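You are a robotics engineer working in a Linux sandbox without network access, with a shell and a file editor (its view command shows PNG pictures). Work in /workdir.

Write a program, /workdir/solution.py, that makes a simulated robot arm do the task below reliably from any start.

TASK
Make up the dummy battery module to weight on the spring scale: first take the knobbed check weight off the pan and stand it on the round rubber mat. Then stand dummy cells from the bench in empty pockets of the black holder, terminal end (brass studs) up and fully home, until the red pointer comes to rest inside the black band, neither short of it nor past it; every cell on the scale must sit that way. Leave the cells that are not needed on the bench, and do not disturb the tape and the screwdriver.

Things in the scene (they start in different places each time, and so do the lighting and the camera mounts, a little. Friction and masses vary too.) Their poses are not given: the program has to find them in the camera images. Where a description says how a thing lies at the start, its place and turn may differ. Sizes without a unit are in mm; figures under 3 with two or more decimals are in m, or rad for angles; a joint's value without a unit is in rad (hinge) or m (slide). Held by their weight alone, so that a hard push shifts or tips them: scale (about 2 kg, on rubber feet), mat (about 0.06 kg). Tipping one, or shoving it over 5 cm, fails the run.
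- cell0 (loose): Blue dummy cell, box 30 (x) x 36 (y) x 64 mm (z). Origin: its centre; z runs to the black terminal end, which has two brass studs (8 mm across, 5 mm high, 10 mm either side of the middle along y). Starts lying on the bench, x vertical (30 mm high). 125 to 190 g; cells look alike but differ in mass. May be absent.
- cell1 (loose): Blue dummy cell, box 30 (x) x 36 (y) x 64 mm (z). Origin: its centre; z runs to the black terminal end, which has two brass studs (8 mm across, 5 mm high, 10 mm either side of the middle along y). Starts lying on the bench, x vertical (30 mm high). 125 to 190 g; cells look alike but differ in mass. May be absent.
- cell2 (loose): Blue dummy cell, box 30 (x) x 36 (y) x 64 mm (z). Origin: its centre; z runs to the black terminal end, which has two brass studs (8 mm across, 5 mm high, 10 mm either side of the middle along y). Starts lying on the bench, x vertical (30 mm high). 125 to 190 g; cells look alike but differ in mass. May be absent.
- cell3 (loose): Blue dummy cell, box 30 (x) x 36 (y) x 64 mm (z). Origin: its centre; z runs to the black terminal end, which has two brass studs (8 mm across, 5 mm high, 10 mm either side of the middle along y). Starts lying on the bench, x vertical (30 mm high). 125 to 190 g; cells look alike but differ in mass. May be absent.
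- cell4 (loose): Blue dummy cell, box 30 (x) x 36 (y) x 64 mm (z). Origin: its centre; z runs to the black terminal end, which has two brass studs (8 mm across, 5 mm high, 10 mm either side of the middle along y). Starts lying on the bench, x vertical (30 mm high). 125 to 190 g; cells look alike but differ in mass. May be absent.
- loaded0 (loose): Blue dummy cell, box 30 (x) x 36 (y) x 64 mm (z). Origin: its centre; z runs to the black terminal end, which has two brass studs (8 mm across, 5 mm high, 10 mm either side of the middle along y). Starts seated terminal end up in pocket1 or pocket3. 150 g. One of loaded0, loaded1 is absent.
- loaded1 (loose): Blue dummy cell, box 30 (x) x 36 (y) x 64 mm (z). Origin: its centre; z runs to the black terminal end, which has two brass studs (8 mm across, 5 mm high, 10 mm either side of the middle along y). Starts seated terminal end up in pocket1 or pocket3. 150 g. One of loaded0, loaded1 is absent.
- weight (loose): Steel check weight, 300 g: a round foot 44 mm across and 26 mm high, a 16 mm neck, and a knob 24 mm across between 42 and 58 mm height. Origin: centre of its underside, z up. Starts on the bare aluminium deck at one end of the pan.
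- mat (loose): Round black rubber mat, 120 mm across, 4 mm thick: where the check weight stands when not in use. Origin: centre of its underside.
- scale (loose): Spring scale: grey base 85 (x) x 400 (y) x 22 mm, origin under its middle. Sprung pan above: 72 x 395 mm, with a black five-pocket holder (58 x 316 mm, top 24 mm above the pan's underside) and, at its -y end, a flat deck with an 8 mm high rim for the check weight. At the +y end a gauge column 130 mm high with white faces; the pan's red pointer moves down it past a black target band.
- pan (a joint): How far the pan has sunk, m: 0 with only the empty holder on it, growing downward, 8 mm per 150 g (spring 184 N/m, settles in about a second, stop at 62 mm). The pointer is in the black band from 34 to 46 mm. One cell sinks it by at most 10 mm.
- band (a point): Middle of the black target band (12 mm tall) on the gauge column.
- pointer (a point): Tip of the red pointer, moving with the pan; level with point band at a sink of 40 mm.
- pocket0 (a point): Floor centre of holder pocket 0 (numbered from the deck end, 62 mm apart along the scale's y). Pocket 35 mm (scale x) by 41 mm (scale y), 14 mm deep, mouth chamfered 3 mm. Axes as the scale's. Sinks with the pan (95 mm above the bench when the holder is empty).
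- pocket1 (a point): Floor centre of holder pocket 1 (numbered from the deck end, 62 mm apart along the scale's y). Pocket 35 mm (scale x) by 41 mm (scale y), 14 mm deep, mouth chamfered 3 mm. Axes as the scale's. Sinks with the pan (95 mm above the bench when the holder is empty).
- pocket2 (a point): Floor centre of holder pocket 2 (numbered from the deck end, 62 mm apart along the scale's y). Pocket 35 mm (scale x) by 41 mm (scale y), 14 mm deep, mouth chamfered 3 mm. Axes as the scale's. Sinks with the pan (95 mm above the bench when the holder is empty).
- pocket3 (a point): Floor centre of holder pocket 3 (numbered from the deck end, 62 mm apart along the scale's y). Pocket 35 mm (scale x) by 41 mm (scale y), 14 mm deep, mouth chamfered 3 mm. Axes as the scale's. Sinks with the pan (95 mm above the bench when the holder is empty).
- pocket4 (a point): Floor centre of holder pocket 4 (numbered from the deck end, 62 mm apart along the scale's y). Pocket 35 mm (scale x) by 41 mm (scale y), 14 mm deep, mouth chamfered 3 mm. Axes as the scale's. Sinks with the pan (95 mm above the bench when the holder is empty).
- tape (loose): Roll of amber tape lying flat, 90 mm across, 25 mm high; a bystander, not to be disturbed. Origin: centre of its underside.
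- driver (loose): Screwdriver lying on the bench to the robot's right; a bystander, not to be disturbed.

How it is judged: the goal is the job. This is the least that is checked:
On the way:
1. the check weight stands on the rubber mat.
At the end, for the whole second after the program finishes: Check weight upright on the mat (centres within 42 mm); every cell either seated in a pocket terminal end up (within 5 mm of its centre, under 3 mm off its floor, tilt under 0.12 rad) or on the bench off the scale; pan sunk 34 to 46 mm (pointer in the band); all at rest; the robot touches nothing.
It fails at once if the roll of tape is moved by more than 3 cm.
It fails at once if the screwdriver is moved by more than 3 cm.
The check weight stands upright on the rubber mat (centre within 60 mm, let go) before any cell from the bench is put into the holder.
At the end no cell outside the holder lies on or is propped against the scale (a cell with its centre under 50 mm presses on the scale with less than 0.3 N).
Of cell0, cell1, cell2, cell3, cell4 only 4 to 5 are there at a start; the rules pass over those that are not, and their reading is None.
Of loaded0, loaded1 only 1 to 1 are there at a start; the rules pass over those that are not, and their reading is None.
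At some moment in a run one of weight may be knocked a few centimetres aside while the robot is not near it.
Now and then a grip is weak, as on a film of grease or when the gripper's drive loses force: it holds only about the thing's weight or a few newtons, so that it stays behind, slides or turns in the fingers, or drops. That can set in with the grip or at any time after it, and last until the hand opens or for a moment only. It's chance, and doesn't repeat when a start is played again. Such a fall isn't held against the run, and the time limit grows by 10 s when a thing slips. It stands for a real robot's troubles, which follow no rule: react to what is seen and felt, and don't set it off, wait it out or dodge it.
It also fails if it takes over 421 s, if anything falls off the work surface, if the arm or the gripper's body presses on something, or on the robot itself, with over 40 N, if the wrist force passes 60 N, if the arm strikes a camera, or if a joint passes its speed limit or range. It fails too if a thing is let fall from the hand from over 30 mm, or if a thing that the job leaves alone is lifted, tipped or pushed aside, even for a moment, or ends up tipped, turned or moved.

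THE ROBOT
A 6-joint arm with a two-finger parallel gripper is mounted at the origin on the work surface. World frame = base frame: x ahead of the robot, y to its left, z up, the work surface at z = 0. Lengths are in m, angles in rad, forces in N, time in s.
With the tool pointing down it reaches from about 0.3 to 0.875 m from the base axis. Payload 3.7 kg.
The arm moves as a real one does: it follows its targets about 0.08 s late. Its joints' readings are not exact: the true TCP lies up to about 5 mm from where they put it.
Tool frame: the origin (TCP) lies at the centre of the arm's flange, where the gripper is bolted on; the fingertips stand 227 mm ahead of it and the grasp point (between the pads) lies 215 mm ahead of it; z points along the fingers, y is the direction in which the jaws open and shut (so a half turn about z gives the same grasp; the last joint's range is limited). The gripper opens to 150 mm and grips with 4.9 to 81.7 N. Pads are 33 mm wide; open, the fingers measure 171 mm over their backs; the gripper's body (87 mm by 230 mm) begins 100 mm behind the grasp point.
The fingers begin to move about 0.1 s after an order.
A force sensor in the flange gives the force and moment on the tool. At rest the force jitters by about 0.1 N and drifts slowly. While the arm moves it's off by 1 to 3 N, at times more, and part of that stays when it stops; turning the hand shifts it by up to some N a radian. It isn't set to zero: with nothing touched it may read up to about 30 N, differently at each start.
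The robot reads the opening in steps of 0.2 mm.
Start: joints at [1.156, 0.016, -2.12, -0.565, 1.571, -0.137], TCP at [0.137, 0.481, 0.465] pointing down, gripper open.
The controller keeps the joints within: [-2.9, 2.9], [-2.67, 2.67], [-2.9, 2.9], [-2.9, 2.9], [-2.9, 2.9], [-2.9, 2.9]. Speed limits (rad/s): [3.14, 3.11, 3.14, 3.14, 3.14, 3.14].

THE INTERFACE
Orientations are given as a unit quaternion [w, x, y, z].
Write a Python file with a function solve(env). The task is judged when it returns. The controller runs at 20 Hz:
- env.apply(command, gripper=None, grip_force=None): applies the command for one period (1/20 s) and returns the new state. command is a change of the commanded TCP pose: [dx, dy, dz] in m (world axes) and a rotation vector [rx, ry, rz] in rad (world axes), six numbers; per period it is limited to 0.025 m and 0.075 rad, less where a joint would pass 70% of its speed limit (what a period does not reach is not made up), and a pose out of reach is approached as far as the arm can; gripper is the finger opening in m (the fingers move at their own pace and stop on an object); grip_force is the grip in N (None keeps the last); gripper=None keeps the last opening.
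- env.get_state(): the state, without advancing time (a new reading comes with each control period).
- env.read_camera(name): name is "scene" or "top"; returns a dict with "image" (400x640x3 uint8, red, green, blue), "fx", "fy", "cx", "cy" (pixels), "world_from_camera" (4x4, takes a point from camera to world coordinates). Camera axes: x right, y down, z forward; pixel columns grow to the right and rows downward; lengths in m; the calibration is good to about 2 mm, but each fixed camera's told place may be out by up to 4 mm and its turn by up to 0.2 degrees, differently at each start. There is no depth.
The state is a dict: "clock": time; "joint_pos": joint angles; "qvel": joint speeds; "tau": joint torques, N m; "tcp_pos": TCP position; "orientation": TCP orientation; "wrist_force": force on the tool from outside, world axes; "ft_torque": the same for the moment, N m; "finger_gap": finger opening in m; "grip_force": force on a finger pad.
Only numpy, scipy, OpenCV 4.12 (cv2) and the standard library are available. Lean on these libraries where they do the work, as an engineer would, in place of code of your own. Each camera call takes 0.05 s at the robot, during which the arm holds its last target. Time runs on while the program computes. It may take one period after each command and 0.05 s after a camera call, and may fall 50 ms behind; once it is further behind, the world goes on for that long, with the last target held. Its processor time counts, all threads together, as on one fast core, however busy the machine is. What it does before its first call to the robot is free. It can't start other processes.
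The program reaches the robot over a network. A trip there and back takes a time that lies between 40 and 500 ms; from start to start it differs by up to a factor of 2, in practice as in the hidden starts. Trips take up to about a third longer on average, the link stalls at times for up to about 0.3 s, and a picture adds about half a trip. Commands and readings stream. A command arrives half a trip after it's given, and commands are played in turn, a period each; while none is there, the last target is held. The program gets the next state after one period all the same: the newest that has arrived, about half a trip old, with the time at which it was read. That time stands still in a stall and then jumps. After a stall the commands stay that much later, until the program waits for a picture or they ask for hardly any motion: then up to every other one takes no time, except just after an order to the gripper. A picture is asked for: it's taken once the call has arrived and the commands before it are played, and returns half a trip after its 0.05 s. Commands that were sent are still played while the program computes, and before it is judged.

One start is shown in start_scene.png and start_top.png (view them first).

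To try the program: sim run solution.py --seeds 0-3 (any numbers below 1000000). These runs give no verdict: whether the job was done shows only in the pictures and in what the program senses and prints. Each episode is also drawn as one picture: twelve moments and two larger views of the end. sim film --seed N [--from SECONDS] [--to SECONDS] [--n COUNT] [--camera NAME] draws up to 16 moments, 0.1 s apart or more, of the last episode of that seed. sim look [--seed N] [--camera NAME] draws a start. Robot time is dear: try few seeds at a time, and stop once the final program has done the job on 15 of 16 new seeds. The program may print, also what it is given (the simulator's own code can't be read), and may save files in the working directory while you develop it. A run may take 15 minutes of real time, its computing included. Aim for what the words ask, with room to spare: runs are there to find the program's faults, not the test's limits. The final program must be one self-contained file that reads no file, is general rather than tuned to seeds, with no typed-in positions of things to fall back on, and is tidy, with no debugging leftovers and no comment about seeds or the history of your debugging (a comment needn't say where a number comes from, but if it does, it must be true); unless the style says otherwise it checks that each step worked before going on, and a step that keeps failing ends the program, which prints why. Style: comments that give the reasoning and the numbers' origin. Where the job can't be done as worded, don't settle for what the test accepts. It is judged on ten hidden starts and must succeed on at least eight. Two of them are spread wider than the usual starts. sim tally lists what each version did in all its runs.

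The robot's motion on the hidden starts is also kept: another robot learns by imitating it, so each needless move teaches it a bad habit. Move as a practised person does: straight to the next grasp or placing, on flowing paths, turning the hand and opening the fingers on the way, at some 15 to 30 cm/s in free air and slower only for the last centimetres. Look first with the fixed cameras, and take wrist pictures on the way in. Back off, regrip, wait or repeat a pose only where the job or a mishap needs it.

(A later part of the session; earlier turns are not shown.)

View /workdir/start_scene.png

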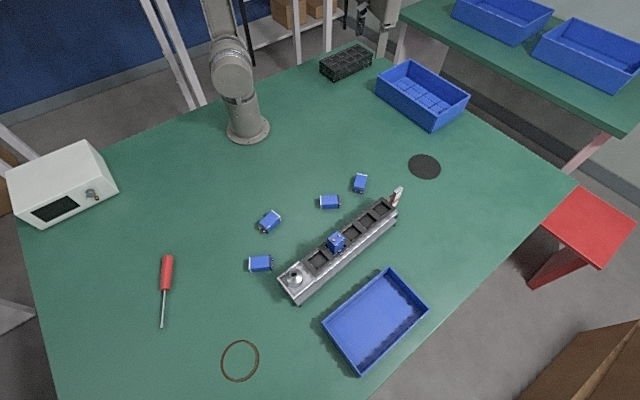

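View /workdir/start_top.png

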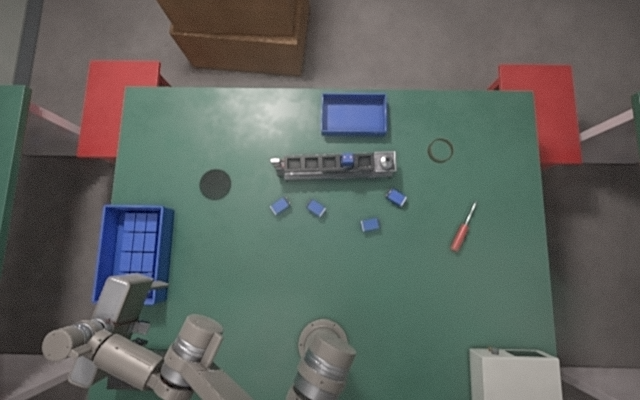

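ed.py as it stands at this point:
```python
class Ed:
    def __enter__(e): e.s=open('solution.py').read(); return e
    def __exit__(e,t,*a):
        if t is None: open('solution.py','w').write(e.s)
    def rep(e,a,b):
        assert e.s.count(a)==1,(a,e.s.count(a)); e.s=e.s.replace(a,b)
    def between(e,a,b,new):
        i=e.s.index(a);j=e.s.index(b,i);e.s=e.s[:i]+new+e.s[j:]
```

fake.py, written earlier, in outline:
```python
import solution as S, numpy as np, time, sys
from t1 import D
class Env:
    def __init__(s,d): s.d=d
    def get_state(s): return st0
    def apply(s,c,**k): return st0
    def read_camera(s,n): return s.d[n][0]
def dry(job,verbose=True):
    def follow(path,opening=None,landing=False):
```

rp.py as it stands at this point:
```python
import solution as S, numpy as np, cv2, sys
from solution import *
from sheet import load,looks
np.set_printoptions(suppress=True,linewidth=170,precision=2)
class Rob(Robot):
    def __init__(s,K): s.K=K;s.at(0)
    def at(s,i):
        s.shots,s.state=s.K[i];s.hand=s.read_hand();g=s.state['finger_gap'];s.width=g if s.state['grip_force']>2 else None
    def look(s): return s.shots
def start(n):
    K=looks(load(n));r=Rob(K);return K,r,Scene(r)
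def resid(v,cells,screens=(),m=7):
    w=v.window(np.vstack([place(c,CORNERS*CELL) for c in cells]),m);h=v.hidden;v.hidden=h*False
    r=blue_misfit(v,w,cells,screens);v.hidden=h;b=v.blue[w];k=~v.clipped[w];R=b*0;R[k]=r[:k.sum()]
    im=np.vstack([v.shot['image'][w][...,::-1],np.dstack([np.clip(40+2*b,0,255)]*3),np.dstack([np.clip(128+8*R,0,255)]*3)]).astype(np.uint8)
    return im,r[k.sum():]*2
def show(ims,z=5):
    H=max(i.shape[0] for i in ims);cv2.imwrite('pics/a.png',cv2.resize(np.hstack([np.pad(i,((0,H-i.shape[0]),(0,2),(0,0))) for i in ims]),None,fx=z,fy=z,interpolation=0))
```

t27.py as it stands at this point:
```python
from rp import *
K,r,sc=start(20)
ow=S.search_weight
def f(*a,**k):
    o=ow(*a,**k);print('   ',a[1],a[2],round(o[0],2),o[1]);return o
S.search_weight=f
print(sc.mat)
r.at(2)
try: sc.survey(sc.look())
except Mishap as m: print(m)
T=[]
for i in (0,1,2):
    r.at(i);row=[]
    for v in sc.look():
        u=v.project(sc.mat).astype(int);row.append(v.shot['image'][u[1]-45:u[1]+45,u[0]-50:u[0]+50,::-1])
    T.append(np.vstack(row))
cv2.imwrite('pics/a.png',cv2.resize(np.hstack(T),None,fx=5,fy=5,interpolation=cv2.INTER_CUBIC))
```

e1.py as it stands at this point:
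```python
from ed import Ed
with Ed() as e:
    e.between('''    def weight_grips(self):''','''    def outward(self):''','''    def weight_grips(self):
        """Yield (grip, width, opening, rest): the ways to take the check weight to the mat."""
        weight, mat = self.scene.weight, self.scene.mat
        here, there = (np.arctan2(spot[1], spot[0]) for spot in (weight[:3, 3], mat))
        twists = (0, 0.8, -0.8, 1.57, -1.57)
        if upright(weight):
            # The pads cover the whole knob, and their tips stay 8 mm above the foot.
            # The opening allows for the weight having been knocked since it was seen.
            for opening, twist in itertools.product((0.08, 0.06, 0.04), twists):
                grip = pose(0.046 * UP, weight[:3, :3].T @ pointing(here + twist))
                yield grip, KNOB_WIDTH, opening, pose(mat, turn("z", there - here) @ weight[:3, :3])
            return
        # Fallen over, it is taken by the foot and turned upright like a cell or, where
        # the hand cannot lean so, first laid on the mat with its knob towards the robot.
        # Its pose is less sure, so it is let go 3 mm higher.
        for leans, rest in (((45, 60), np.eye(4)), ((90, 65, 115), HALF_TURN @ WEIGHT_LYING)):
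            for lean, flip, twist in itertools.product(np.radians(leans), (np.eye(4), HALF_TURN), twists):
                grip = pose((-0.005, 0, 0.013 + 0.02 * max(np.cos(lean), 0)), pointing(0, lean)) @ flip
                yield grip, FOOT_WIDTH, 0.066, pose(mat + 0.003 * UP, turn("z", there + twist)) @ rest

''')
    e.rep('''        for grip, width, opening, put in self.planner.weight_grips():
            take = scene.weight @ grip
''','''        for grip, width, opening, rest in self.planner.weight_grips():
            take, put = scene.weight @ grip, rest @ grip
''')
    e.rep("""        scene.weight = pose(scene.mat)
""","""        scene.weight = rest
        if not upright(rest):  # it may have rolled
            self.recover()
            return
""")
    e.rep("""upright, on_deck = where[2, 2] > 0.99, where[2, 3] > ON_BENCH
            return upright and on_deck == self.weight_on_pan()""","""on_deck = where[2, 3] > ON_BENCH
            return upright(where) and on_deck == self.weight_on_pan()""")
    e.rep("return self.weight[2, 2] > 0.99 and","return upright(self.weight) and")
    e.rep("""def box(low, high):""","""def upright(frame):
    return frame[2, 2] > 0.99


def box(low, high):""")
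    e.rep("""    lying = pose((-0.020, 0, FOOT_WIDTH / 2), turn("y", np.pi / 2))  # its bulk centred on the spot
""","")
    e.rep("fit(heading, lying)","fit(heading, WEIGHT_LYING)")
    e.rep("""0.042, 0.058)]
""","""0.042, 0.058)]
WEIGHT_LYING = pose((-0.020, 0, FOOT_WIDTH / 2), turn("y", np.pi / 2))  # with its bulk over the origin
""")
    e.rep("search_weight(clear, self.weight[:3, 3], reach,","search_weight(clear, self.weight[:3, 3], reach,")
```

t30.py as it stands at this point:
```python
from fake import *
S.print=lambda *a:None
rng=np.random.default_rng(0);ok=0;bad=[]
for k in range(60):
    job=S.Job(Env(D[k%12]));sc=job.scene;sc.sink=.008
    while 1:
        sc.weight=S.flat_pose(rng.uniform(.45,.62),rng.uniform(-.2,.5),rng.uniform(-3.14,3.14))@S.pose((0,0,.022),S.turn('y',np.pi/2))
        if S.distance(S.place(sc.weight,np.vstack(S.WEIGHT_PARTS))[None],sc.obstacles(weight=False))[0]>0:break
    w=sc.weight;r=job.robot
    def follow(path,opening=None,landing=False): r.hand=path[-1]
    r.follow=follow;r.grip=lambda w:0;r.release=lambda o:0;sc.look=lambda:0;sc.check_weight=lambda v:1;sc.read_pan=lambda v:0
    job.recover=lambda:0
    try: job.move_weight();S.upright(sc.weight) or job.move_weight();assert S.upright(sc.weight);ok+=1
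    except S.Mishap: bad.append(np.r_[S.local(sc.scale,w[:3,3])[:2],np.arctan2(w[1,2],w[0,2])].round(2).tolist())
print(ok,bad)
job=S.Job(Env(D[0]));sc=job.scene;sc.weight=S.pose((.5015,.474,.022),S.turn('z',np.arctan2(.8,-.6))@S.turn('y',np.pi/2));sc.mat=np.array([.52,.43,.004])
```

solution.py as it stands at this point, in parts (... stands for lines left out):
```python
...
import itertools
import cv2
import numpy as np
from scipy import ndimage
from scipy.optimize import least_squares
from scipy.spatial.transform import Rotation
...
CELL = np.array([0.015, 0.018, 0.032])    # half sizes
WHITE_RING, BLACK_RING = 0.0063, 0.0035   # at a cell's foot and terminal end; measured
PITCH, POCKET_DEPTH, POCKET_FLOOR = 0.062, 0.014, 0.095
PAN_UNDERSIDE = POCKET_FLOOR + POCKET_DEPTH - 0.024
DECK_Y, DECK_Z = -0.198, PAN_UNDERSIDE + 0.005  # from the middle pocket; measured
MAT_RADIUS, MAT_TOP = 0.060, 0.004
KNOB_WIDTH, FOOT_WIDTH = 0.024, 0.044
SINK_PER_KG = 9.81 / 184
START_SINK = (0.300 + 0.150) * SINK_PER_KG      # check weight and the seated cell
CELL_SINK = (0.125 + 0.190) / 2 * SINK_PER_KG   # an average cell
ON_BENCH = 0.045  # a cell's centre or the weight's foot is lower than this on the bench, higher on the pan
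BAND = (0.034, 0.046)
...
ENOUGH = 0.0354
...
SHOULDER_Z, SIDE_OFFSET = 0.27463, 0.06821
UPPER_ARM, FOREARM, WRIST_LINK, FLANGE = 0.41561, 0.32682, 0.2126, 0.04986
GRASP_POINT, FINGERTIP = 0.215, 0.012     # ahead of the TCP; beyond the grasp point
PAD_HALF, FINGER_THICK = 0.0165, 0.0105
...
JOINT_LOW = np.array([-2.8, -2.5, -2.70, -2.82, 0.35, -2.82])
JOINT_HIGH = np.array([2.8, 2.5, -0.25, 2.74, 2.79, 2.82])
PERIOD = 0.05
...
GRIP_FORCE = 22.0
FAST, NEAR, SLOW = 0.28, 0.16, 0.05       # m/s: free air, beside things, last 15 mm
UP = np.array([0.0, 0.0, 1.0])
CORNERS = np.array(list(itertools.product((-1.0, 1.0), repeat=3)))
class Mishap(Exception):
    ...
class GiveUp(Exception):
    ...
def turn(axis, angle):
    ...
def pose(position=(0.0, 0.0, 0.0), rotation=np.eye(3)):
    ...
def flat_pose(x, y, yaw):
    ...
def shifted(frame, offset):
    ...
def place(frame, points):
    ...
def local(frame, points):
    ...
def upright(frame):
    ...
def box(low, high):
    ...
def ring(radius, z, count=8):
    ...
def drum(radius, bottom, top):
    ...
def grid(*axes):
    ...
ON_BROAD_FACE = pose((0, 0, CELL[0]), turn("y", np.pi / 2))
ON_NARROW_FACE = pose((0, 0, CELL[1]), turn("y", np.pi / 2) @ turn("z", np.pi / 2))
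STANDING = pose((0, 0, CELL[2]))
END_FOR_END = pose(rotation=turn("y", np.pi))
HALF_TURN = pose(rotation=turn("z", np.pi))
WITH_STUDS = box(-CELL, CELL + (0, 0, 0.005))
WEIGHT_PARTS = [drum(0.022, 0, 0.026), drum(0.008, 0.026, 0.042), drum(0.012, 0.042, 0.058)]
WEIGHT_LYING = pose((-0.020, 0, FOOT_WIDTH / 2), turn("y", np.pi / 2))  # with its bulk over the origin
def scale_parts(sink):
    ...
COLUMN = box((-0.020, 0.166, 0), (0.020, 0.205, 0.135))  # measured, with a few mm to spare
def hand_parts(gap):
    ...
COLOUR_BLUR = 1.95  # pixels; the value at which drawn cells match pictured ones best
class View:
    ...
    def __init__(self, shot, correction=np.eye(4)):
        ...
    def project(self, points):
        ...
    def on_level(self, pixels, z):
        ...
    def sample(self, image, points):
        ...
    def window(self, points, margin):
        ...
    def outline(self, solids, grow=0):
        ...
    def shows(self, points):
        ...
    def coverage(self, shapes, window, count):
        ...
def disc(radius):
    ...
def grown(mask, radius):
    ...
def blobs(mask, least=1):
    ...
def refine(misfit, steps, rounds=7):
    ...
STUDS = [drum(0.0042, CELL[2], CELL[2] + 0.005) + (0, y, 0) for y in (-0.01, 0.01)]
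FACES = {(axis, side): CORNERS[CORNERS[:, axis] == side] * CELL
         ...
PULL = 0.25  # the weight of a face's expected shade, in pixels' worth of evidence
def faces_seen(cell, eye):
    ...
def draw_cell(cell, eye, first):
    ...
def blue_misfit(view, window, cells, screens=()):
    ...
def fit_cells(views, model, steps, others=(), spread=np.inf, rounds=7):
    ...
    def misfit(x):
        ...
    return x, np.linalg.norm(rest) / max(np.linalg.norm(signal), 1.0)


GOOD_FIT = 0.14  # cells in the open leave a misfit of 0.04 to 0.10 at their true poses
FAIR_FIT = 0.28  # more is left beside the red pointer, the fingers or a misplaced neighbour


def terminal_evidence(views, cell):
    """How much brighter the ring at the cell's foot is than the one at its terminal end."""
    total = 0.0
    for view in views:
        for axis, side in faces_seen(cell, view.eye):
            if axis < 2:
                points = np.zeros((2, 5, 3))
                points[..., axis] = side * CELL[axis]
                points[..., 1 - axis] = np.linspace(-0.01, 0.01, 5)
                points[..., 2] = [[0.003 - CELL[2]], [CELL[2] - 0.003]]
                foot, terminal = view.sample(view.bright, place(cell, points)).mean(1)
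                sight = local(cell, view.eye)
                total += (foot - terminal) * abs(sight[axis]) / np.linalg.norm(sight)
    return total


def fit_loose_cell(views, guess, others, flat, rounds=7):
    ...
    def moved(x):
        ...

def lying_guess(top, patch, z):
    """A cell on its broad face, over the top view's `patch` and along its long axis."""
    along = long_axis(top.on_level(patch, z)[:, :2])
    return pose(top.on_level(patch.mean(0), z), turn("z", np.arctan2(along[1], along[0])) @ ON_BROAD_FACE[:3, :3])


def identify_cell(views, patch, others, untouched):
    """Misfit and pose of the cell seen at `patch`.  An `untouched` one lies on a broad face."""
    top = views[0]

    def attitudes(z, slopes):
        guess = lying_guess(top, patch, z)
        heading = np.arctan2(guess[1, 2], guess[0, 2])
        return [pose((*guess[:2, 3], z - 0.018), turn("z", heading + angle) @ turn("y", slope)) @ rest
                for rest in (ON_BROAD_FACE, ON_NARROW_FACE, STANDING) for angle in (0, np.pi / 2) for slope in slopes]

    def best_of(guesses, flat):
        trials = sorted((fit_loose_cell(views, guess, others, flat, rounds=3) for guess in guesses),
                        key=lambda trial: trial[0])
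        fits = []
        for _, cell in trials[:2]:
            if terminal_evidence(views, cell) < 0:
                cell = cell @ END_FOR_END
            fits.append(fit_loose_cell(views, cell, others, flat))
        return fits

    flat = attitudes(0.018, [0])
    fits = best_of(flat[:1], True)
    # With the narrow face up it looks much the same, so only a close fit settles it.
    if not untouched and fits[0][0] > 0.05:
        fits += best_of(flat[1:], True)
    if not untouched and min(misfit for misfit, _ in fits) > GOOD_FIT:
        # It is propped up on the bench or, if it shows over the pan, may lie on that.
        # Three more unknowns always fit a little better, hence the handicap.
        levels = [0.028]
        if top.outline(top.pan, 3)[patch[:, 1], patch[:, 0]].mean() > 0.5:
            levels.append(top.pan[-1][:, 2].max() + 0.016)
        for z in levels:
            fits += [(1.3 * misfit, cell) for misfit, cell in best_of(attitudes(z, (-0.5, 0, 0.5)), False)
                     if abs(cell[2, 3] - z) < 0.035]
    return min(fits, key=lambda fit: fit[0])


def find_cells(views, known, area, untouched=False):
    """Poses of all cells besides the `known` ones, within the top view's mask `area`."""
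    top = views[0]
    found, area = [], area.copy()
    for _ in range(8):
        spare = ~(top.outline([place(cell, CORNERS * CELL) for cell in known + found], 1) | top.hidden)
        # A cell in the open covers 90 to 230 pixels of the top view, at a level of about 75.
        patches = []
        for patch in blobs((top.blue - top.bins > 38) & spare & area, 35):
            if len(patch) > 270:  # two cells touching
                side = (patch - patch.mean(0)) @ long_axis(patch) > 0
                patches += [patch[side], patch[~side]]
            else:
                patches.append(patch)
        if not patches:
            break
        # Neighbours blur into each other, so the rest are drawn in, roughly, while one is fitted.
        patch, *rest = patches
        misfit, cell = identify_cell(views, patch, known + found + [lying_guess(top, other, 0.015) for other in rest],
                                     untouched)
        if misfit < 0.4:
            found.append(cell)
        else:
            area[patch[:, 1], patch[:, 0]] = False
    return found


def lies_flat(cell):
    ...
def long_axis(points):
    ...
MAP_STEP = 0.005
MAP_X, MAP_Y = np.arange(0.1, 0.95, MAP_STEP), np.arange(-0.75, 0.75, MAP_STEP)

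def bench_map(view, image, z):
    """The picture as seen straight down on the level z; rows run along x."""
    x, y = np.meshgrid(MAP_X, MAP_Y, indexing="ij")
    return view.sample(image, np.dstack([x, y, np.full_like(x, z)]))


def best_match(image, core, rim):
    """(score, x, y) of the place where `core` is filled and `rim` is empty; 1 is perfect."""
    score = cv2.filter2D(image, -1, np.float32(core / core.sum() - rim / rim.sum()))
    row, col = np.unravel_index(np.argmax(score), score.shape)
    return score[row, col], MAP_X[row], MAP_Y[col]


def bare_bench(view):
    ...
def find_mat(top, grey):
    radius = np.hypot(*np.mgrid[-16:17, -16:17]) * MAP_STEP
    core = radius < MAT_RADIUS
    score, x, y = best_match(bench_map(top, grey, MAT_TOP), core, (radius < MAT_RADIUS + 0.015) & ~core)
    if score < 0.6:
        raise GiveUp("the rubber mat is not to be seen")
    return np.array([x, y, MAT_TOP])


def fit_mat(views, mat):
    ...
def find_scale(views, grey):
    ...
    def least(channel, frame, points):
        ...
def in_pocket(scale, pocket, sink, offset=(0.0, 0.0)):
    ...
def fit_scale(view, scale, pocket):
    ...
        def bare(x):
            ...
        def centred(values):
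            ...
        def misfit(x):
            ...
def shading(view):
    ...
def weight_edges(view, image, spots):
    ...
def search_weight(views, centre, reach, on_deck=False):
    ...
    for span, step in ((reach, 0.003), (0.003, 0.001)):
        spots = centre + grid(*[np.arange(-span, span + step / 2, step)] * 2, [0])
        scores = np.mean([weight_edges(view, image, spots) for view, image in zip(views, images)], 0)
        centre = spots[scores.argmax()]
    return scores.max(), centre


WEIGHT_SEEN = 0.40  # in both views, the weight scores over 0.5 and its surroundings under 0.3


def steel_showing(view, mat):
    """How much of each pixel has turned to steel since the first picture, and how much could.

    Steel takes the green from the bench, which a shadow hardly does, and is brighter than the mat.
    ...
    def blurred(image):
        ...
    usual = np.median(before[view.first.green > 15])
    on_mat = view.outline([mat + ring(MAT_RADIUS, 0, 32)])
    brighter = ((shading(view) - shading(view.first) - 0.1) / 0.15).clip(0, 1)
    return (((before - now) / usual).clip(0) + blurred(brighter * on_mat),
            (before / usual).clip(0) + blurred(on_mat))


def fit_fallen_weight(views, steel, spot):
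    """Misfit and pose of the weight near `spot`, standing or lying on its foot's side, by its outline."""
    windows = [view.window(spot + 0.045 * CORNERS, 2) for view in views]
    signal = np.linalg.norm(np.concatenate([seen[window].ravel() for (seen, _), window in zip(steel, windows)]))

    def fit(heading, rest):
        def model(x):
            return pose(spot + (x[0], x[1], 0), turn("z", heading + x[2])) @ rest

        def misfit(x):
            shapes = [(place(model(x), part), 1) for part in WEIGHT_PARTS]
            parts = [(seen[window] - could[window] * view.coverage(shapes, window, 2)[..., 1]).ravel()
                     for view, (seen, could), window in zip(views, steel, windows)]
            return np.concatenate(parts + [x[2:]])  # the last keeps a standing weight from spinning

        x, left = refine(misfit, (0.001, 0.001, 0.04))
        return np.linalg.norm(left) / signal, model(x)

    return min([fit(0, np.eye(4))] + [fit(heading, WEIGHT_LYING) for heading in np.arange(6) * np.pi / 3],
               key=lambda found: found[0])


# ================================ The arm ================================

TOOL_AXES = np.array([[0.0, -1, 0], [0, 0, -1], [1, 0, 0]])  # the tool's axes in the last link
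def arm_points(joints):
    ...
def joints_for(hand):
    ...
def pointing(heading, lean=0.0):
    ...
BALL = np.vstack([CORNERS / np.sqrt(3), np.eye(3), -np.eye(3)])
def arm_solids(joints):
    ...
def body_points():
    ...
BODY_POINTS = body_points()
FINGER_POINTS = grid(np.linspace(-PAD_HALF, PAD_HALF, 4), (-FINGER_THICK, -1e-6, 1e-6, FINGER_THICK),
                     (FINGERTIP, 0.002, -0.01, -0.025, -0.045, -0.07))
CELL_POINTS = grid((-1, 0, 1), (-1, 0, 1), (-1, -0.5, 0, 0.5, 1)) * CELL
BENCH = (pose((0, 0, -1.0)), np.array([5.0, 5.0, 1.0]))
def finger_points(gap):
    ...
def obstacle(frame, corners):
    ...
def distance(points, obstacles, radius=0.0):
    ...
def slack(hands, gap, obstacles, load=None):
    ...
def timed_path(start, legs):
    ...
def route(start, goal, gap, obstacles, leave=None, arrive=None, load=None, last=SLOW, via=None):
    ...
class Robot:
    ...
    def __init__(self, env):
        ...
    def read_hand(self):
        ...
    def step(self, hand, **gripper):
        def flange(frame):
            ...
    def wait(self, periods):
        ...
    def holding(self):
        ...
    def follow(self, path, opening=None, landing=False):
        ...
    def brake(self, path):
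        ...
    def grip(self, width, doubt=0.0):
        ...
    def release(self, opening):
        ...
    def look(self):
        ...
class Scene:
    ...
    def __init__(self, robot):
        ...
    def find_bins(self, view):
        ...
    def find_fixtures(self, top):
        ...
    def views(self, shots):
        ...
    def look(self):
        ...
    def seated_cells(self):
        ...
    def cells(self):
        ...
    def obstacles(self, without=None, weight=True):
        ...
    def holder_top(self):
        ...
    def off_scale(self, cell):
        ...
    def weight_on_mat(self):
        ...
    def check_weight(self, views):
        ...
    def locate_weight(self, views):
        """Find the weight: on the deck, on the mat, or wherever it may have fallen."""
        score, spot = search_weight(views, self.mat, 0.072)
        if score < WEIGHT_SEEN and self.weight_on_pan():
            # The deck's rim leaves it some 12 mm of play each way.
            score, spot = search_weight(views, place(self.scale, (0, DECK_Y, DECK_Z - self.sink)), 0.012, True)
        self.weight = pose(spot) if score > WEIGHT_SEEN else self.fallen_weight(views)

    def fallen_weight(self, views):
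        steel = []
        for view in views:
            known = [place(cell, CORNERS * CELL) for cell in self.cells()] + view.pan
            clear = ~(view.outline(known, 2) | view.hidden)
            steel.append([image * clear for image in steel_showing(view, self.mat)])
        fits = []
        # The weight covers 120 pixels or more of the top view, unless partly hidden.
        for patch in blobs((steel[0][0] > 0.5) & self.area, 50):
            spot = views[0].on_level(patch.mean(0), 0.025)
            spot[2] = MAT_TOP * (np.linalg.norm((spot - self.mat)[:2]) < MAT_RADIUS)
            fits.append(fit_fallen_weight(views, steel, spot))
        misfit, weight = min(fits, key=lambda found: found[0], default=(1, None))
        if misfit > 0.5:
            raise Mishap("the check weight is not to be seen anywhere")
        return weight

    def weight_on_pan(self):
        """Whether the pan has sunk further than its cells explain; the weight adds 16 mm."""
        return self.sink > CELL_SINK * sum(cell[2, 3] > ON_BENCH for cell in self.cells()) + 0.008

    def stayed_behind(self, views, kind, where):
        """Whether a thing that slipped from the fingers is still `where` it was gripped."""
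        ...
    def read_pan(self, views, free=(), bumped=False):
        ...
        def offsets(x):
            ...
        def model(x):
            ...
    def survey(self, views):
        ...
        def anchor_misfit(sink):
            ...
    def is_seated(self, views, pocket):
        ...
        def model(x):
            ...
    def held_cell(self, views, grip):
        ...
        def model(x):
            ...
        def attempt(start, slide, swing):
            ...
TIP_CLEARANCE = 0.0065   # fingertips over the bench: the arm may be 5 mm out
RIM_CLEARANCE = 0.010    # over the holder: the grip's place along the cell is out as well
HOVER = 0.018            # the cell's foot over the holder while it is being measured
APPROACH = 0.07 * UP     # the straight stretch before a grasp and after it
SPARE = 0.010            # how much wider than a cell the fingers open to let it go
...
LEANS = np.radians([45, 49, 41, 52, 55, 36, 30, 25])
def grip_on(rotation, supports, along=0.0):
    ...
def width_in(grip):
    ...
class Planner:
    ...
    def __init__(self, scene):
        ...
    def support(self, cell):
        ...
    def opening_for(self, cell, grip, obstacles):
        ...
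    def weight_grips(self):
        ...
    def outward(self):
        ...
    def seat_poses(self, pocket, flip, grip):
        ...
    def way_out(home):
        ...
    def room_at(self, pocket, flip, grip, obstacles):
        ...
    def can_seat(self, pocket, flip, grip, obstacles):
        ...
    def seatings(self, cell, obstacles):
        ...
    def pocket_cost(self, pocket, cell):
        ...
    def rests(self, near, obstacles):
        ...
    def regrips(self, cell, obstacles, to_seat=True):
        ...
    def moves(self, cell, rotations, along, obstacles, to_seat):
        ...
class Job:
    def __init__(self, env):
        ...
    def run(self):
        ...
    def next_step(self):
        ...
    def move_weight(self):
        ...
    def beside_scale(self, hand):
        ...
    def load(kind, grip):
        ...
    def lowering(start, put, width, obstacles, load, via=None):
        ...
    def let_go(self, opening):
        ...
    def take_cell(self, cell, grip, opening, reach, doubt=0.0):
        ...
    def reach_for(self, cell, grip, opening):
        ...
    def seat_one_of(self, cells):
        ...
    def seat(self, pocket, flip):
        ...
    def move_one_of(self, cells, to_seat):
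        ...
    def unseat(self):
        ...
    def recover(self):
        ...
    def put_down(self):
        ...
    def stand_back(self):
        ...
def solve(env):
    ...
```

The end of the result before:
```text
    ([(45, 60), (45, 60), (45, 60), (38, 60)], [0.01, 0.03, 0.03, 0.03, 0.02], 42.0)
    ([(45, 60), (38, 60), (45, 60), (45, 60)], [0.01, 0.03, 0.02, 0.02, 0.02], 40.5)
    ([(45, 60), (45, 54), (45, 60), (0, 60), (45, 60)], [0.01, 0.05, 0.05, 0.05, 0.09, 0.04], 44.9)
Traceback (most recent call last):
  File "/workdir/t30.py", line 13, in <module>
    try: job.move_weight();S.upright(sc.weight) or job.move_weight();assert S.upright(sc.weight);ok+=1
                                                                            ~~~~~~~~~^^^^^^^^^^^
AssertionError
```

```bash
cd /workdir && cat > e1.py <<'E'
from ed import Ed
with Ed() as e:
    e.between('''        for leans, rest in (((45, 60)''','''    def outward(self):''','''        for leans, height, rest in (((45, 58, 35), 0.027, np.eye(4)), ((90, 65, 115), 0.015, HALF_TURN @ WEIGHT_LYING)):
            for lean, flip, twist in itertools.product(np.radians(leans), (np.eye(4), HALF_TURN), twists):
                grip = pose((-0.005, 0, height), pointing(0, lean)) @ flip
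                yield grip, FOOT_WIDTH, 0.066, pose(mat + 0.003 * UP, turn("z", there + twist)) @ rest

''')
E
python3 e1.py; cat > t31.py <<'E'
from fake import *
np.set_printoptions(suppress=True,linewidth=170,precision=3)
for d in D:
    job=S.Job(Env(d));sc=job.scene;sc.sink=.008;there=np.arctan2(sc.mat[1],sc.mat[0]);row=[]
    for tw in (0,.8,-.8,1.57,-1.57,2.4,-2.4,3.14):
        sc.weight=S.pose(sc.mat,S.turn('z',there+tw))@S.HALF_TURN@S.WEIGHT_LYING
        row.append(max(S.slack(np.array([sc.weight@g,p@g]),o,sc.obstacles(weight=False)).min() for g,w,o,p in job.planner.weight_grips() if S.upright(p)))
    print(np.array(row))
E
python3 t31.py
```

```text
[ 0.005  0.005  0.002  0.005  0.004  0.005 -0.     0.005]
[0.005 0.005 0.005 0.005 0.005 0.005 0.005 0.005]
[ 0.005 -0.014  0.005  0.001  0.005 -0.014  0.005  0.004]
[0.005 0.005 0.005 0.005 0.005 0.005 0.005 0.005]
[ 0.004  0.004 -0.007  0.004  0.004  0.004 -0.007 -0.007]
[0.005 0.005 0.005 0.005 0.005 0.005 0.005 0.005]
[ 0.004 -0.009  0.004 -0.004  0.004  0.004  0.004  0.004]
[0.005 0.004 0.005 0.005 0.005 0.005 0.005 0.004]
[0.005 0.005 0.005 0.005 0.005 0.005 0.005 0.004]
[0.005 0.005 0.005 0.005 0.005 0.005 0.005 0.005]
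[ 0.004  0.004 -0.006  0.004  0.004  0.004 -0.003 -0.012]
[ 0.005  0.005  0.003  0.005  0.004  0.005 -0.     0.005]
```

```bash
cd /workdir && cat > e1.py <<'E'
from ed import Ed
with Ed() as e:
    e.between('''        for leans, height, rest in (((45''','''                grip = pose((-0.005''','''        for rest, leans, height in ((np.eye(4), (45, 58, 35), 0.027),
                                    (HALF_TURN @ WEIGHT_LYING, (90, 65, 115), 0.015)):
            for twist, lean, flip in itertools.product(twists, np.radians(leans), (np.eye(4), HALF_TURN)):
''')
E
python3 e1.py; sed -i 's/S.upright(sc.weight) or job.move_weight();assert/[S.upright(sc.weight) or job.move_weight() for _ in (0,1)];assert/' t30.py; python3 t30.py
cat > topple_tail.py <<'E'

# Test only: lay the weight down on the mat's near side first, to try the righting.
_wg=Planner.weight_grips;_once=[1]
def wg(self):
    if _once[0]:
        _once[0]=0
        w,mat=self.scene.weight,self.scene.mat
        for flip in (np.eye(4),HALF_TURN):
          for tw in (0,.8,-.8,1.57,-1.57):
            for y in YAWS:
              grip=pose((-0.005,0,0.046),pointing(0,.785))@flip
              g=pose(rotation=w[:3,:3].T@turn('z',tw))@grip
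              yield g,KNOB_WIDTH,.08,pose(mat+(OFF[0],OFF[1],.002),turn('z',y))@WEIGHT_LYING@pose(rotation=turn('z',-tw)@w[:3,:3])
    else: yield from _wg(self)
Planner.weight_grips=wg
_ns=Job.next_step
Job.next_step=lambda s:False if s.scene.weight_on_mat() else _ns(s)
_wrap(Scene,'fallen_weight',lambda s,o,*a:(_r(o[:3,3]-s.mat),o[:3,2].round(2)))
E
(cat solution.py devtail.py; echo "YAWS=(2.2,2.6,3.1,-2.);OFF=(0.01,-0.01)"; cat topple_tail.py) > topple.py; sim run topple.py --seeds 25-26
```

```text
45 [[-0.12, 0.13, -1.12], [-0.11, -0.02, 1.08], [-0.07, 0.14, 1.62], [-0.07, 0.16, -1.68], [-0.07, 0.06, 2.07], [-0.15, 0.08, -2.65], [-0.09, 0.02, 1.27], [-0.11, -0.22, 1.71], [-0.06, 0.17, 1.82], [-0.08, -0.02, 1.68], [-0.06, 0.14, 2.05], [-0.07, 0.01, -2.04], [-0.11, 0.09, -1.07], [-0.07, 0.18, -1.74], [-0.09, -0.22, 1.34]]
seed 25: ran (25.75 s, 1.25 s of it while the program computed)
  peaks (forces smoothed over 0.04 s; joint_speed as a share of its limit): {'wrist_N': 4.69, 'joint_speed': 0.33}
  printed:
         read_pan (7.6, [-0.1, -0.0], np.float64(0.129))
         read_pan (7.9, [-0.0, -0.0], np.float64(0.059))
         read_pan (7.9, [-0.0, -0.0], np.float64(0.059))
         read_pan (7.9, [-0.0, -0.0], np.float64(0.059))
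         fallen_weight ([25.5, -25.4, 22.0], array([-0.74,  0.67,  0.  ]))
         check_weight (True, [3.0, -4.0])
         read_pan (7.9, [-0.0, -0.0], np.float64(0.061))
    Done: the check weight is on the mat, and 1 cells sink the pan 7.9 mm (band: 34 to 46 mm).
    runs/r023_31389.pkl
seed 26: ran (17.07 s, 1.12 s of it while the program computed)
  peaks (forces smoothed over 0.04 s; joint_speed as a share of its limit): {'wrist_N': 3.79, 'joint_speed': 0.45}
  printed:
         read_pan (8.7, [-0.0, -0.1], np.float64(0.069))
         read_pan (8.8, [-0.0, -0.1], np.float64(0.069))
         read_pan (8.2, [0.1, -0.4], np.float64(0.068))
         read_pan (8.8, [-0.0, -0.1], np.float64(0.069))
    Done: the check weight is on the mat, and 1 cells sink the pan 8.8 mm (band: 34 to 46 mm).
    runs/r022_34411.pkl
seed 25 drawn, picture: /workdir/pics/film_38_25.png
seed 26 drawn, picture: /workdir/pics/film_38_26.png
2 run
```

```bash
cd /workdir && cat > t27.py <<'E'
from rp import *
T=[]
for n,idx in((23,(1,2)),(22,(1,))):
  K,r,sc=start(n)
  for i in idx:
    r.at(i);row=[];V=sc.look();print(n,i,search_weight(V,sc.mat,.072)[0],[search_weight([v],sc.mat,.072)[0] for v in V])
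    try: print(sc.fallen_weight(V)[:3,2])
    except Mishap as m: print(m)
    for v in V:
        u=v.project(sc.mat).astype(int);row.append(v.shot['image'][u[1]-35:u[1]+35,u[0]-40:u[0]+40,::-1])
    T.append(np.vstack(row))
cv2.imwrite('pics/a.png',cv2.resize(np.hstack(T),None,fx=5,fy=5,interpolation=cv2.INTER_CUBIC))
E
python3 t27.py
```

View /workdir/pics/a.png

```text
23 1 0.2529219556818692 [np.float64(0.3566834506979249), np.float64(0.26617090987014363)]
[-0.74  0.67  0.  ]
23 2 0.2904087571775688 [np.float64(0.29872055666850317), np.float64(0.5549893732843207)]
the check weight is not to be seen anywhere
22 1 0.4307548606743594 [np.float64(0.5583903084870027), np.float64(0.38563086258960555)]
[-0.62  0.78  0.  ]
```

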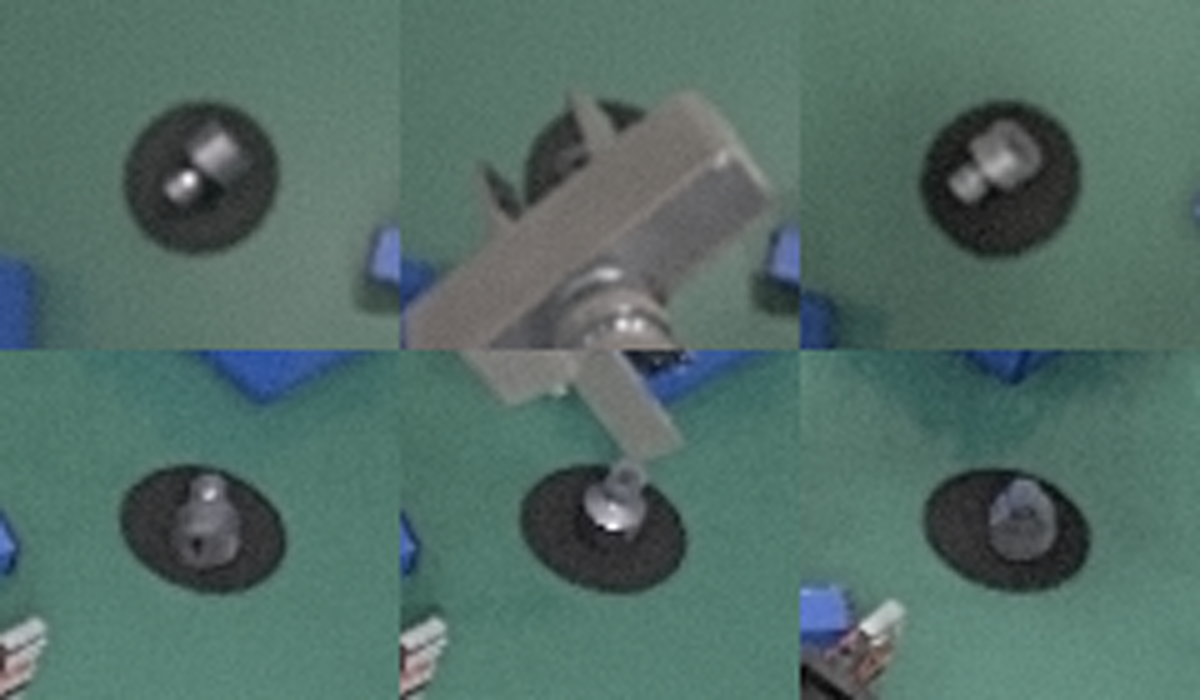

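```bash
cd /workdir && cat > t32.py <<'E'
from rp import *
for n in (0,1,2,3,4,5,10,11,13,14,15,16,17,19,21):
    K,r,sc=start(n);a=[];b=[];o=[]
    sc.loose=[]
    for i in range(1,len(K)):
        r.at(i)
        if r.holding(): continue
        V=sc.look();cl=[v for v in V if v.shows(sc.mat+drum(.04,0,.03))]
        if len(cl)==2:
            s,p=search_weight(V,sc.mat,.06);a.append(round(s,2))
            if len(o)<2:
              st=[steel_showing(v,sc.mat) for v in V];m,w=fit_fallen_weight(V,st,p);o.append((round(m,2),int(w[2,2]>.9)))
        elif cl: b.append(round(search_weight(cl,sc.mat,.06)[0],2))
    print(n,np.array(a),np.array(b),np.array(o).tolist())
for n,i in((22,1),(23,1),(20,2)):
    K,r,sc=start(n);r.at(i);V=sc.look();p=search_weight(V,sc.mat,.072)[1];print(fit_fallen_weight(V,[steel_showing(v,sc.mat) for v in V],p)[0])
E
python3 t32.py
```

```text
0 [0.57 0.57 0.57 0.57 0.57] [0.57] [[0.82, 0.0], [0.8, 0.0]]
1 [0.63 0.65 0.6 ] [0.62 0.56] [[0.69, 0.0], [0.64, 0.0]]
2 [0.67 0.58 0.66] [0.68 0.63] [[0.6, 1.0], [0.53, 1.0]]
3 [0.54 0.59 0.59] [0.59 0.63] [[0.6, 1.0], [0.55, 1.0]]
4 [0.55 0.55 0.55 0.56 0.56 0.56 0.57 0.57 0.56 0.57 0.55 0.56 0.56 0.56 0.57] [0.54 0.53] [[0.47, 1.0], [0.48, 1.0]]
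5 [0.6  0.6  0.57 0.57 0.56 0.67 0.66 0.66 0.67 0.67 0.66 0.66 0.67 0.66 0.66 0.66 0.66] [0.6  0.69 0.72] [[0.54, 1.0], [0.51, 1.0]]
10 [0.59 0.64 0.63 0.63 0.63 0.62 0.63 0.62] [0.51] [[0.85, 0.0], [0.91, 0.0]]
11 [0.55 0.55 0.46 0.57 0.56 0.56 0.57] [0.47 0.47] [[0.73, 0.0], [0.68, 0.0]]
13 [0.47 0.48 0.53 0.53 0.51 0.51 0.52] [0.43 0.45] [[0.62, 0.0], [0.63, 0.0]]
14 [0.71 0.71 0.65 0.64 0.64 0.64 0.64 0.64 0.63 0.64 0.64 0.65 0.64] [0.59] [[0.68, 1.0], [0.68, 1.0]]
15 [0.53 0.51 0.5 ] [0.52] [[0.75, 1.0], [0.74, 1.0]]
16 [0.49 0.51 0.52] [0.52 0.52 0.55] [[0.85, 1.0], [0.6, 1.0]]
17 [0.71 0.7  0.69 0.7 ] [0.61] [[0.37, 1.0], [0.61, 1.0]]
19 [0.6  0.51 0.52] [0.56 0.39 0.48] [[0.47, 1.0], [0.54, 1.0]]
21 [0.02 0.64 0.47 0.72] [0.58 0.73] [[3.83, 0.0], [0.48, 1.0]]
0.46864792365329566
0.1933223291495552
0.17808273695018678
```

```bash
cd /workdir && cat > e1.py <<'E'
from ed import Ed
with Ed() as e:
    e.rep("    def fit(heading, rest):","    def fit(heading, rest, solids):")
    e.rep("shapes = [(place(model(x), part), 1) for part in WEIGHT_PARTS]","shapes = [(place(model(x), solid), 1) for solid in solids]")
    e.between("    return min([fit(0, np.eye(4))]","\n\n# ====","""    # Standing on the mat, the foot's side mirrors the black rubber and hardly shows.
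    standing = [drum(0.022, 0.018 if spot[2] else 0, 0.026)] + WEIGHT_PARTS[1:]
    fits = [fit(heading, WEIGHT_LYING, WEIGHT_PARTS) for heading in np.arange(6) * np.pi / 3]
    return min(fits + [fit(0, np.eye(4), standing)], key=lambda found: found[0])
""")
E
python3 e1.py; python3 t32.py | sed 's/\[.*\] \[\[/[[/'
```

```text
0 [[0.62, 1.0], [0.6, 1.0]]
1 [[0.51, 1.0], [0.47, 1.0]]
2 [[0.4, 1.0], [0.37, 1.0]]
3 [[0.42, 1.0], [0.36, 1.0]]
4 [[0.39, 1.0], [0.39, 1.0]]
5 [[0.42, 1.0], [0.38, 1.0]]
10 [[0.7, 1.0], [0.88, 1.0]]
11 [[0.58, 1.0], [0.53, 1.0]]
13 [[0.41, 1.0], [0.38, 1.0]]
14 [[0.51, 1.0], [0.52, 1.0]]
15 [[0.49, 1.0], [0.49, 1.0]]
16 [[0.62, 1.0], [0.41, 1.0]]
17 [[0.23, 1.0], [0.47, 1.0]]
19 [[0.27, 1.0], [0.31, 1.0]]
21 [[3.6, 1.0], [0.34, 1.0]]
0.46864792365329566
0.1933223291495552
0.17808273695018678
```

```bash
cd /workdir && cat > e1.py <<'E'
from ed import Ed
with Ed() as e:
    e.between('''        score, spot = search_weight(views, self.mat, 0.072)''','''        steel = []''','''        score, spot = search_weight(views, self.mat, 0.072)
        if score < WEIGHT_SEEN and self.weight_on_pan():
            # The deck's rim leaves it some 12 mm of play each way.
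            score, spot = search_weight(views, place(self.scale, (0, DECK_Y, DECK_Z - self.sink)), 0.012, True)
        # Its rims place a standing weight best, but only its outline tells whether it does stand.
        misfit, fallen = self.weight_by_outline(views)
        if misfit < 0.6 and (score < WEIGHT_SEEN or not upright(fallen)):
            self.weight = fallen
        elif score > WEIGHT_SEEN:
            self.weight = pose(spot)
        else:
            raise Mishap("the check weight is not to be seen anywhere")

    def weight_by_outline(self, views):
        """Misfit and pose of the best match for the weight among the things that have appeared."""
''')
    e.between('''        misfit, weight = min(fits, key''','''    def weight_on_pan''','''        return min(fits, key=lambda found: found[0], default=(np.inf, None))

''')
    e.rep("WEIGHT_SEEN = 0.40  # in both views, the weight scores over 0.5 and its surroundings under 0.3","WEIGHT_SEEN = 0.40  # a standing weight scores 0.45 to 0.7, and its surroundings under 0.3")
E
python3 e1.py; cat > t33.py <<'E'
from rp import *
import time
for n,idx in((22,[1]),(23,[1]),(20,[2]),(21,[2]),(18,[8]),(7,[3,6]),(13,None),(14,None),(5,None),(11,None)):
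    t=time.time();K,r,sc=start(n);print(n,round(time.time()-t,2),end=' ')
    for i in idx or [i for i in range(1,len(K)) if abs(K[i][1]['joint_pos'][0])>.95][:4]:
        r.at(i)
        try: sc.survey(sc.look());print(((sc.weight[:3,3]-sc.mat)*1e3).round(),upright(sc.weight),end='; ')
        except Mishap as m: print(m,end='; ')
    print()
E
python3 t33.py; sed -n '/def survey/,/def is_seated/p' solution.py
```

```text
22 0.44 [ 23. -19.  22.] False; 
23 0.47 [ 25. -25.  22.] False; 
20 0.48 [-22.  48.  18.] False; 
21 0.44 [   5. -171.   -4.] True; 
18 0.44 [-34.  -5.   0.] True; 
7 0.48 [ 2. -2.  0.] True; [18. 22.  0.] True; 
13 0.51 [-37.  11.   0.] True; [-1.  0.  0.] True; 
14 0.51 [18. 23.  0.] True; [18. 22.  0.] True; [18. 22.  0.] True; [18. 22.  0.] True; 
5 0.51 [ 43. -11.   0.] True; [ 45. -14.   0.] True; 
11 0.43 [ 2. -2.  0.] True; [1. 2. 0.] True; [1. 2. 0.] True; [1. 2. 0.] True; 
    def survey(self, views):
        """Take stock afresh; only the cell that was seated at the start is relied on."""
        order, self.seated, self.loose = list(self.seated), {self.anchor: np.zeros(2)}, []

        def anchor_misfit(sink):
            cell = in_pocket(self.scale, self.anchor, sink)
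            span = np.vstack([place(in_pocket(self.scale, self.anchor, end), CORNERS * CELL) for end in (0, 0.062)])
            return sum(np.sum(blue_misfit(view, view.window(span, 3), [cell]) ** 2) for view in views)

        self.sink = min(np.arange(0.004, 0.06, 0.003), key=anchor_misfit)
        # A pocket is taken as filled, for now, if both cameras see blue all over
        # where the top of a cell in it would be.
        lid = grid((-0.01, 0.01), (-0.012, 0, 0.012), [CELL[2]])
        for pocket in order + [pocket for pocket in range(5) if pocket not in order]:
            points = place(in_pocket(self.scale, pocket, self.sink), lid)
            if min(np.sort(view.sample(view.blue - view.bins, points))[1] for view in views) > 22:
                self.seated.setdefault(pocket, np.zeros(2))
        self.read_pan(views, list(self.seated)[1:])
        views = self.views([view.shot for view in views])  # with the pan at its new height
        for pocket in list(self.seated)[1:]:
            if not self.is_seated(views, pocket):
                del self.seated[pocket]
        self.loose = find_cells(views, self.cells(), self.area)
        # A cell against the scale and the seated ones overlap in the picture, so
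        # each is fitted again with the others in place.
        for bumped in (False, True, False):
            self.read_pan(views, list(self.seated)[1:], bumped)
            for i, cell in enumerate(self.loose):
                if self.off_scale(cell) < 0.02:
                    others = [other for other in self.cells() if other is not cell]
                    self.loose[i] = fit_loose_cell(views, cell, others, lies_flat(cell))[1]
        self.locate_weight(views)

    def is_seated(self, views, pocket):
```

```bash
cd /workdir && cat grab.py; head -12 t1.py; mkdir -p st; cat > grab2.py <<'E'
import pickle
def solve(env):
    d={n:[env.read_camera(n)] for n in('top','scene')};d['s']=env.get_state()
    pickle.dump(d,open(f"st/{int(d['top'][0]['world_from_camera'][0,3]*1e7)}.pkl",'wb'))
E
sim run grab2.py --seeds 100-123 | tail -1; ls st | wc -l
cat > t34.py <<'E'
from fake import *
import glob,pickle,cv2
np.set_printoptions(suppress=True,linewidth=170,precision=2)
S.print=lambda *a:None
log=[]
def wrap(n,f):
    o=getattr(S,n)
    def g(*a,**k):
        r=o(*a,**k);log.append((n,f(r)));return r
    setattr(S,n,g)
wrap('best_match',lambda r:r[0]);wrap('search_weight',lambda r:r[0]);wrap('identify_cell',lambda r:r[0]);wrap('terminal_evidence',lambda r:abs(r));wrap('fit_scale',lambda r:r)
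T=[]
for k,f in enumerate(sorted(glob.glob('st/*.pkl'))):
    d=pickle.load(open(f,'rb'));del log[:]
    try: job=S.Job(Env(d))
    except Exception as e: print(k,'FAIL',repr(e));continue
    sc=job.scene;g=lambda n:np.array([v for m,v in log if m==n])
    a,b=g('fit_scale');dd=np.linalg.inv(a)@b
    print(k,'mat',g('best_match')[0].round(2),'scale',g('best_match')[1:].max().round(2),'d',(dd[:2,3]*1e3).round(),round(dd[1,0],3),'w',g('search_weight')[1].round(2),(S.local(sc.scale,sc.weight[:3,3])[:2]*1e3).round(),'cells',g('identify_cell'),'term',g('terminal_evidence').min().round(),len(sc.fixtures))
    v=sc.views([d['top'][0],d['scene'][0]])[0];im=cv2.resize(v.shot['image'][...,::-1],None,fx=2,fy=2)
    P=lambda p:tuple((v.project(p)*2+.5).astype(int).tolist())
    for c in sc.cells(): cv2.arrowedLine(im,P(c[:3,3]),P(S.place(c,(0,0,.05))),(0,255,255),1)
    cv2.circle(im,P(sc.weight[:3,3]+(0,0,.03)),3,(0,0,255),-1);cv2.circle(im,P(sc.mat),3,(0,0,255),-1)
    for fr,h in sc.fixtures: cv2.polylines(im,[cv2.convexHull((v.project(S.place(fr,S.CORNERS*h))*2).astype(np.int32))],True,(255,0,255),1)
    cv2.putText(im,str(k),(230,190),0,.7,(0,255,255),2);T.append(im[160:500,220:1020])
    ev=dry(job);print('      ',ev[0],ev[2])
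for j in (0,1): cv2.imwrite(f'pics/s{j}.png',np.vstack([np.hstack(T[i:i+2]) for i in range(12*j,12*j+12,2)]))
E
python3 t34.py
```

```text
import pickle, os
def solve(env):
    out={n:[env.read_camera(n)] for n in('top','scene')}
    k=len([f for f in os.listdir('data') if f[0]=='g'])
    pickle.dump(out,open(f'data/g{k}_{int(out["top"][0]["fx"]*1000)}.pkl','wb'))
import pickle,glob,numpy as np,cv2
from ov import *
fs=sorted(glob.glob('data/g*.pkl'),key=lambda f:int(f[6:].split('_')[0].split('.')[0]))
D=[pickle.load(open(f,'rb')) for f in fs]
def rect(c,z,x=(.52,.76),y=(-.3,.3),res=.0007):
    X,Y=np.meshgrid(np.arange(x[1],x[0],-res),np.arange(y[1],y[0],-res),indexing='ij')
    u=proj(c,np.dstack([X,Y,X*0+z])).astype(np.float32)
    return cv2.remap(c['image'],u,None,cv2.INTER_CUBIC)[...,::-1]
if __name__=='__main__':
  im=[np.hstack([rect(d[n][0],.085) for n in('top','scene')]) for d in D]
  cv2.imwrite('pics/a.png',np.vstack(im[:6]));cv2.imwrite('pics/b.png',np.vstack(im[6:]))
  o=[]
24 run
24
0 mat 0.83 scale 0.8 d [ 2. -6.] -0.006 w 0.53 [  -9. -198.] cells [0.05 0.06 0.03 0.04 0.06] term 169.0 8
       [(45, 60), (45, 60), (45, 60), (45, 60)] 40.5
1 mat 0.93 scale 0.82 d [3. 2.] -0.001 w 0.54 [   0. -192.] cells [0.04 0.05 0.04 0.04 0.04] term 145.0 7
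       [(45, 60), (45, 60), (0, 93), (38, 60), (0, 60), (45, 60)] 51.2
2 mat 0.9 scale 0.81 d [4. 1.] 0.002 w 0.63 [  -2. -195.] cells [0.04 0.04 0.04 0.05] term 164.0 8
       [(38, 60), (45, 60), (45, 60), (45, 60)] 41.3
3 mat 0.93 scale 0.82 d [-10.  -5.] 0.003 w 0.5 [  -3. -196.] cells [0.04 0.06 0.04 0.06] term 114.0 7
       [(45, 60), (45, 60), (15, 60), (49, 60), (15, 60), (49, 60)] 50.1
4 mat 0.92 scale 0.78 d [ 1. -7.] 0.001 w 0.48 [  -2. -198.] cells [0.06 0.06 0.05 0.05 0.05] term 177.0 7
       [(45, 60), (45, 60), (15, 60), (45, 60), (0, 60), (54, 60)] 53.5
5 mat 0.9 scale 0.84 d [-2.  2.] 0.002 w 0.59 [   5. -200.] cells [0.05 0.04 0.05 0.05] term 139.0 8
       [(45, 60), (35, 60), (0, 60), (45, 60), (0, 60), (45, 60)] 49.5
6 mat 0.91 scale 0.82 d [-6. -4.] -0.003 w 0.49 [  -3. -195.] cells [0.04 0.04 0.04 0.04 0.05] term 127.0 6
       [(45, 60), (45, 60), (45, 60), (41, 60)] 41.2
7 mat 0.9 scale 0.85 d [-6.  0.] -0.005 w 0.5 [   7. -194.] cells [0.05 0.05 0.04 0.06] term 136.0 6
       [(15, 60), (45, 60), (0, 60), (45, 60), (15, 60), (49, 60), (0, 60), (49, 60)] 58.1
8 FAIL GiveUp('no cell is to be seen in the holder')
9 mat 0.91 scale 0.79 d [ 1. 10.] -0.01 w 0.51 [   4. -198.] cells [0.07 0.03 0.05 0.05] term 170.0 6
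       [(45, 60), (15, 60), (49, 60), (0, 60), (49, 60), (15, 60), (49, 60)] 55.2
10 mat 0.91 scale 0.8 d [-2. -6.] 0.001 w 0.55 [  -0. -193.] cells [0.04 0.04 0.04 0.05] term 111.0 7
       [(45, 60), (0, 60), (45, 60), (0, 60), (41, 60), (0, 60), (41, 60)] 55.8
11 mat 0.92 scale 0.8 d [11. -3.] -0.009 w 0.54 [   1. -193.] cells [0.05 0.06 0.07 0.06 0.08] term 164.0 6
       [(45, 60), (45, 54), (35, 60), (45, 60)] 41.5
12 mat 0.92 scale 0.81 d [1. 0.] -0.002 w 0.58 [   1. -195.] cells [0.05 0.05 0.04 0.04] term 157.0 6
       [(45, 60), (15, 60), (45, 60), (15, 60), (45, 60), (0, 60), (45, 60)] 52.3
13 mat 0.9 scale 0.69 d [-4. -4.] -0.002 w 0.59 [   5. -195.] cells [0.04 0.04 0.04 0.04 0.04] term 153.0 6
       [(45, 60), (45, 60), (45, 60), (45, 60)] 40.2
14 mat 0.93 scale 0.84 d [ -2. -13.] -0.003 w 0.48 [  -5. -198.] cells [0.06 0.06 0.05 0.06 0.03] term 161.0 6
       [(45, 60), (49, 60), (0, 60), (49, 60), (15, 60), (49, 60)] 51.0
15 mat 0.91 scale 0.81 d [-1.  3.] -0.009 w 0.52 [  -5. -198.] cells [0.04 0.05 0.05 0.06] term 143.0 6
       [(45, 60), (45, 60), (0, 60), (45, 60), (0, 60), (45, 60)] 49.1
16 mat 0.91 scale 0.71 d [-1. -4.] -0.002 w 0.45 [   6. -193.] cells [0.03 0.06 0.05 0.05 0.04] term 92.0 7
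       [(45, 60), (45, 60), (45, 60), (45, 60)] 40.7
17 mat 0.92 scale 0.69 d [-4.  2.] -0.007 w 0.6 [   7. -192.] cells [0.05 0.05 0.04 0.03 0.04] term 160.0 7
       [(45, 60), (41, 60), (45, 60), (45, 60)] 40.5
18 mat 0.83 scale 0.83 d [0. 8.] -0.012 w 0.59 [  -7. -198.] cells [0.05 0.07 0.08 0.07] term 88.0 6
       [(45, 60), (0, 60), (45, 60), (15, 60), (45, 60), (0, 60), (49, 60)] 52.4
19 mat 0.93 scale 0.81 d [ 6. -1.] -0.012 w 0.58 [   1. -194.] cells [0.06 0.05 0.06 0.07] term 167.0 6
       [(45, 60), (41, 60), (45, 60), (15, 60), (45, 60)] 45.1
20 mat 0.9 scale 0.81 d [-1. -8.] -0.006 w 0.43 [   8. -198.] cells [0.03 0.05 0.04 0.05] term 145.0 6
       [(45, 60), (35, 60), (45, 60), (45, 60)] 41.0
21 mat 0.9 scale 0.84 d [-1.  5.] -0.001 w 0.6 [  -5. -200.] cells [0.05 0.04 0.05 0.05] term 143.0 6
       [(0, 93), (45, 60), (0, 60), (41, 60), (30, 60), (45, 60), (0, 60), (49, 60)] 60.2
22 mat 0.93 scale 0.83 d [ 1. 10.] -0.003 w 0.63 [  -0. -201.] cells [0.09 0.06 0.06 0.05 0.06] term 166.0 8
       [(45, 60), (0, 60), (49, 60), (15, 60), (49, 60), (0, 60), (49, 60)] 61.2
23 mat 0.92 scale 0.83 d [ 1. -2.] 0.001 w 0.52 [  -2. -197.] cells [0.12 0.04 0.04 0.03] term 149.0 8
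       [(0, 60), (41, 60), (0, 60), (45, 60), (30, 60), (49, 60), (0, 60), (49, 60)] 54.9
Traceback (most recent call last):
  File "/workdir/t34.py", line 27, in <module>
    for j in (0,1): cv2.imwrite(f'pics/s{j}.png',np.vstack([np.hstack(T[i:i+2]) for i in range(12*j,12*j+12,2)]))
                                                 ~~~~~~~~~^^^^^^^^^^^^^^^^^^^^^^^^^^^^^^^^^^^^^^^^^^^^^^^^^^^^^^
ValueError: all the input array dimensions except for the concatenation axis must match exactly, but along dimension 1, the array at index 0 has size 1600 and the array at index 5 has size 800
```

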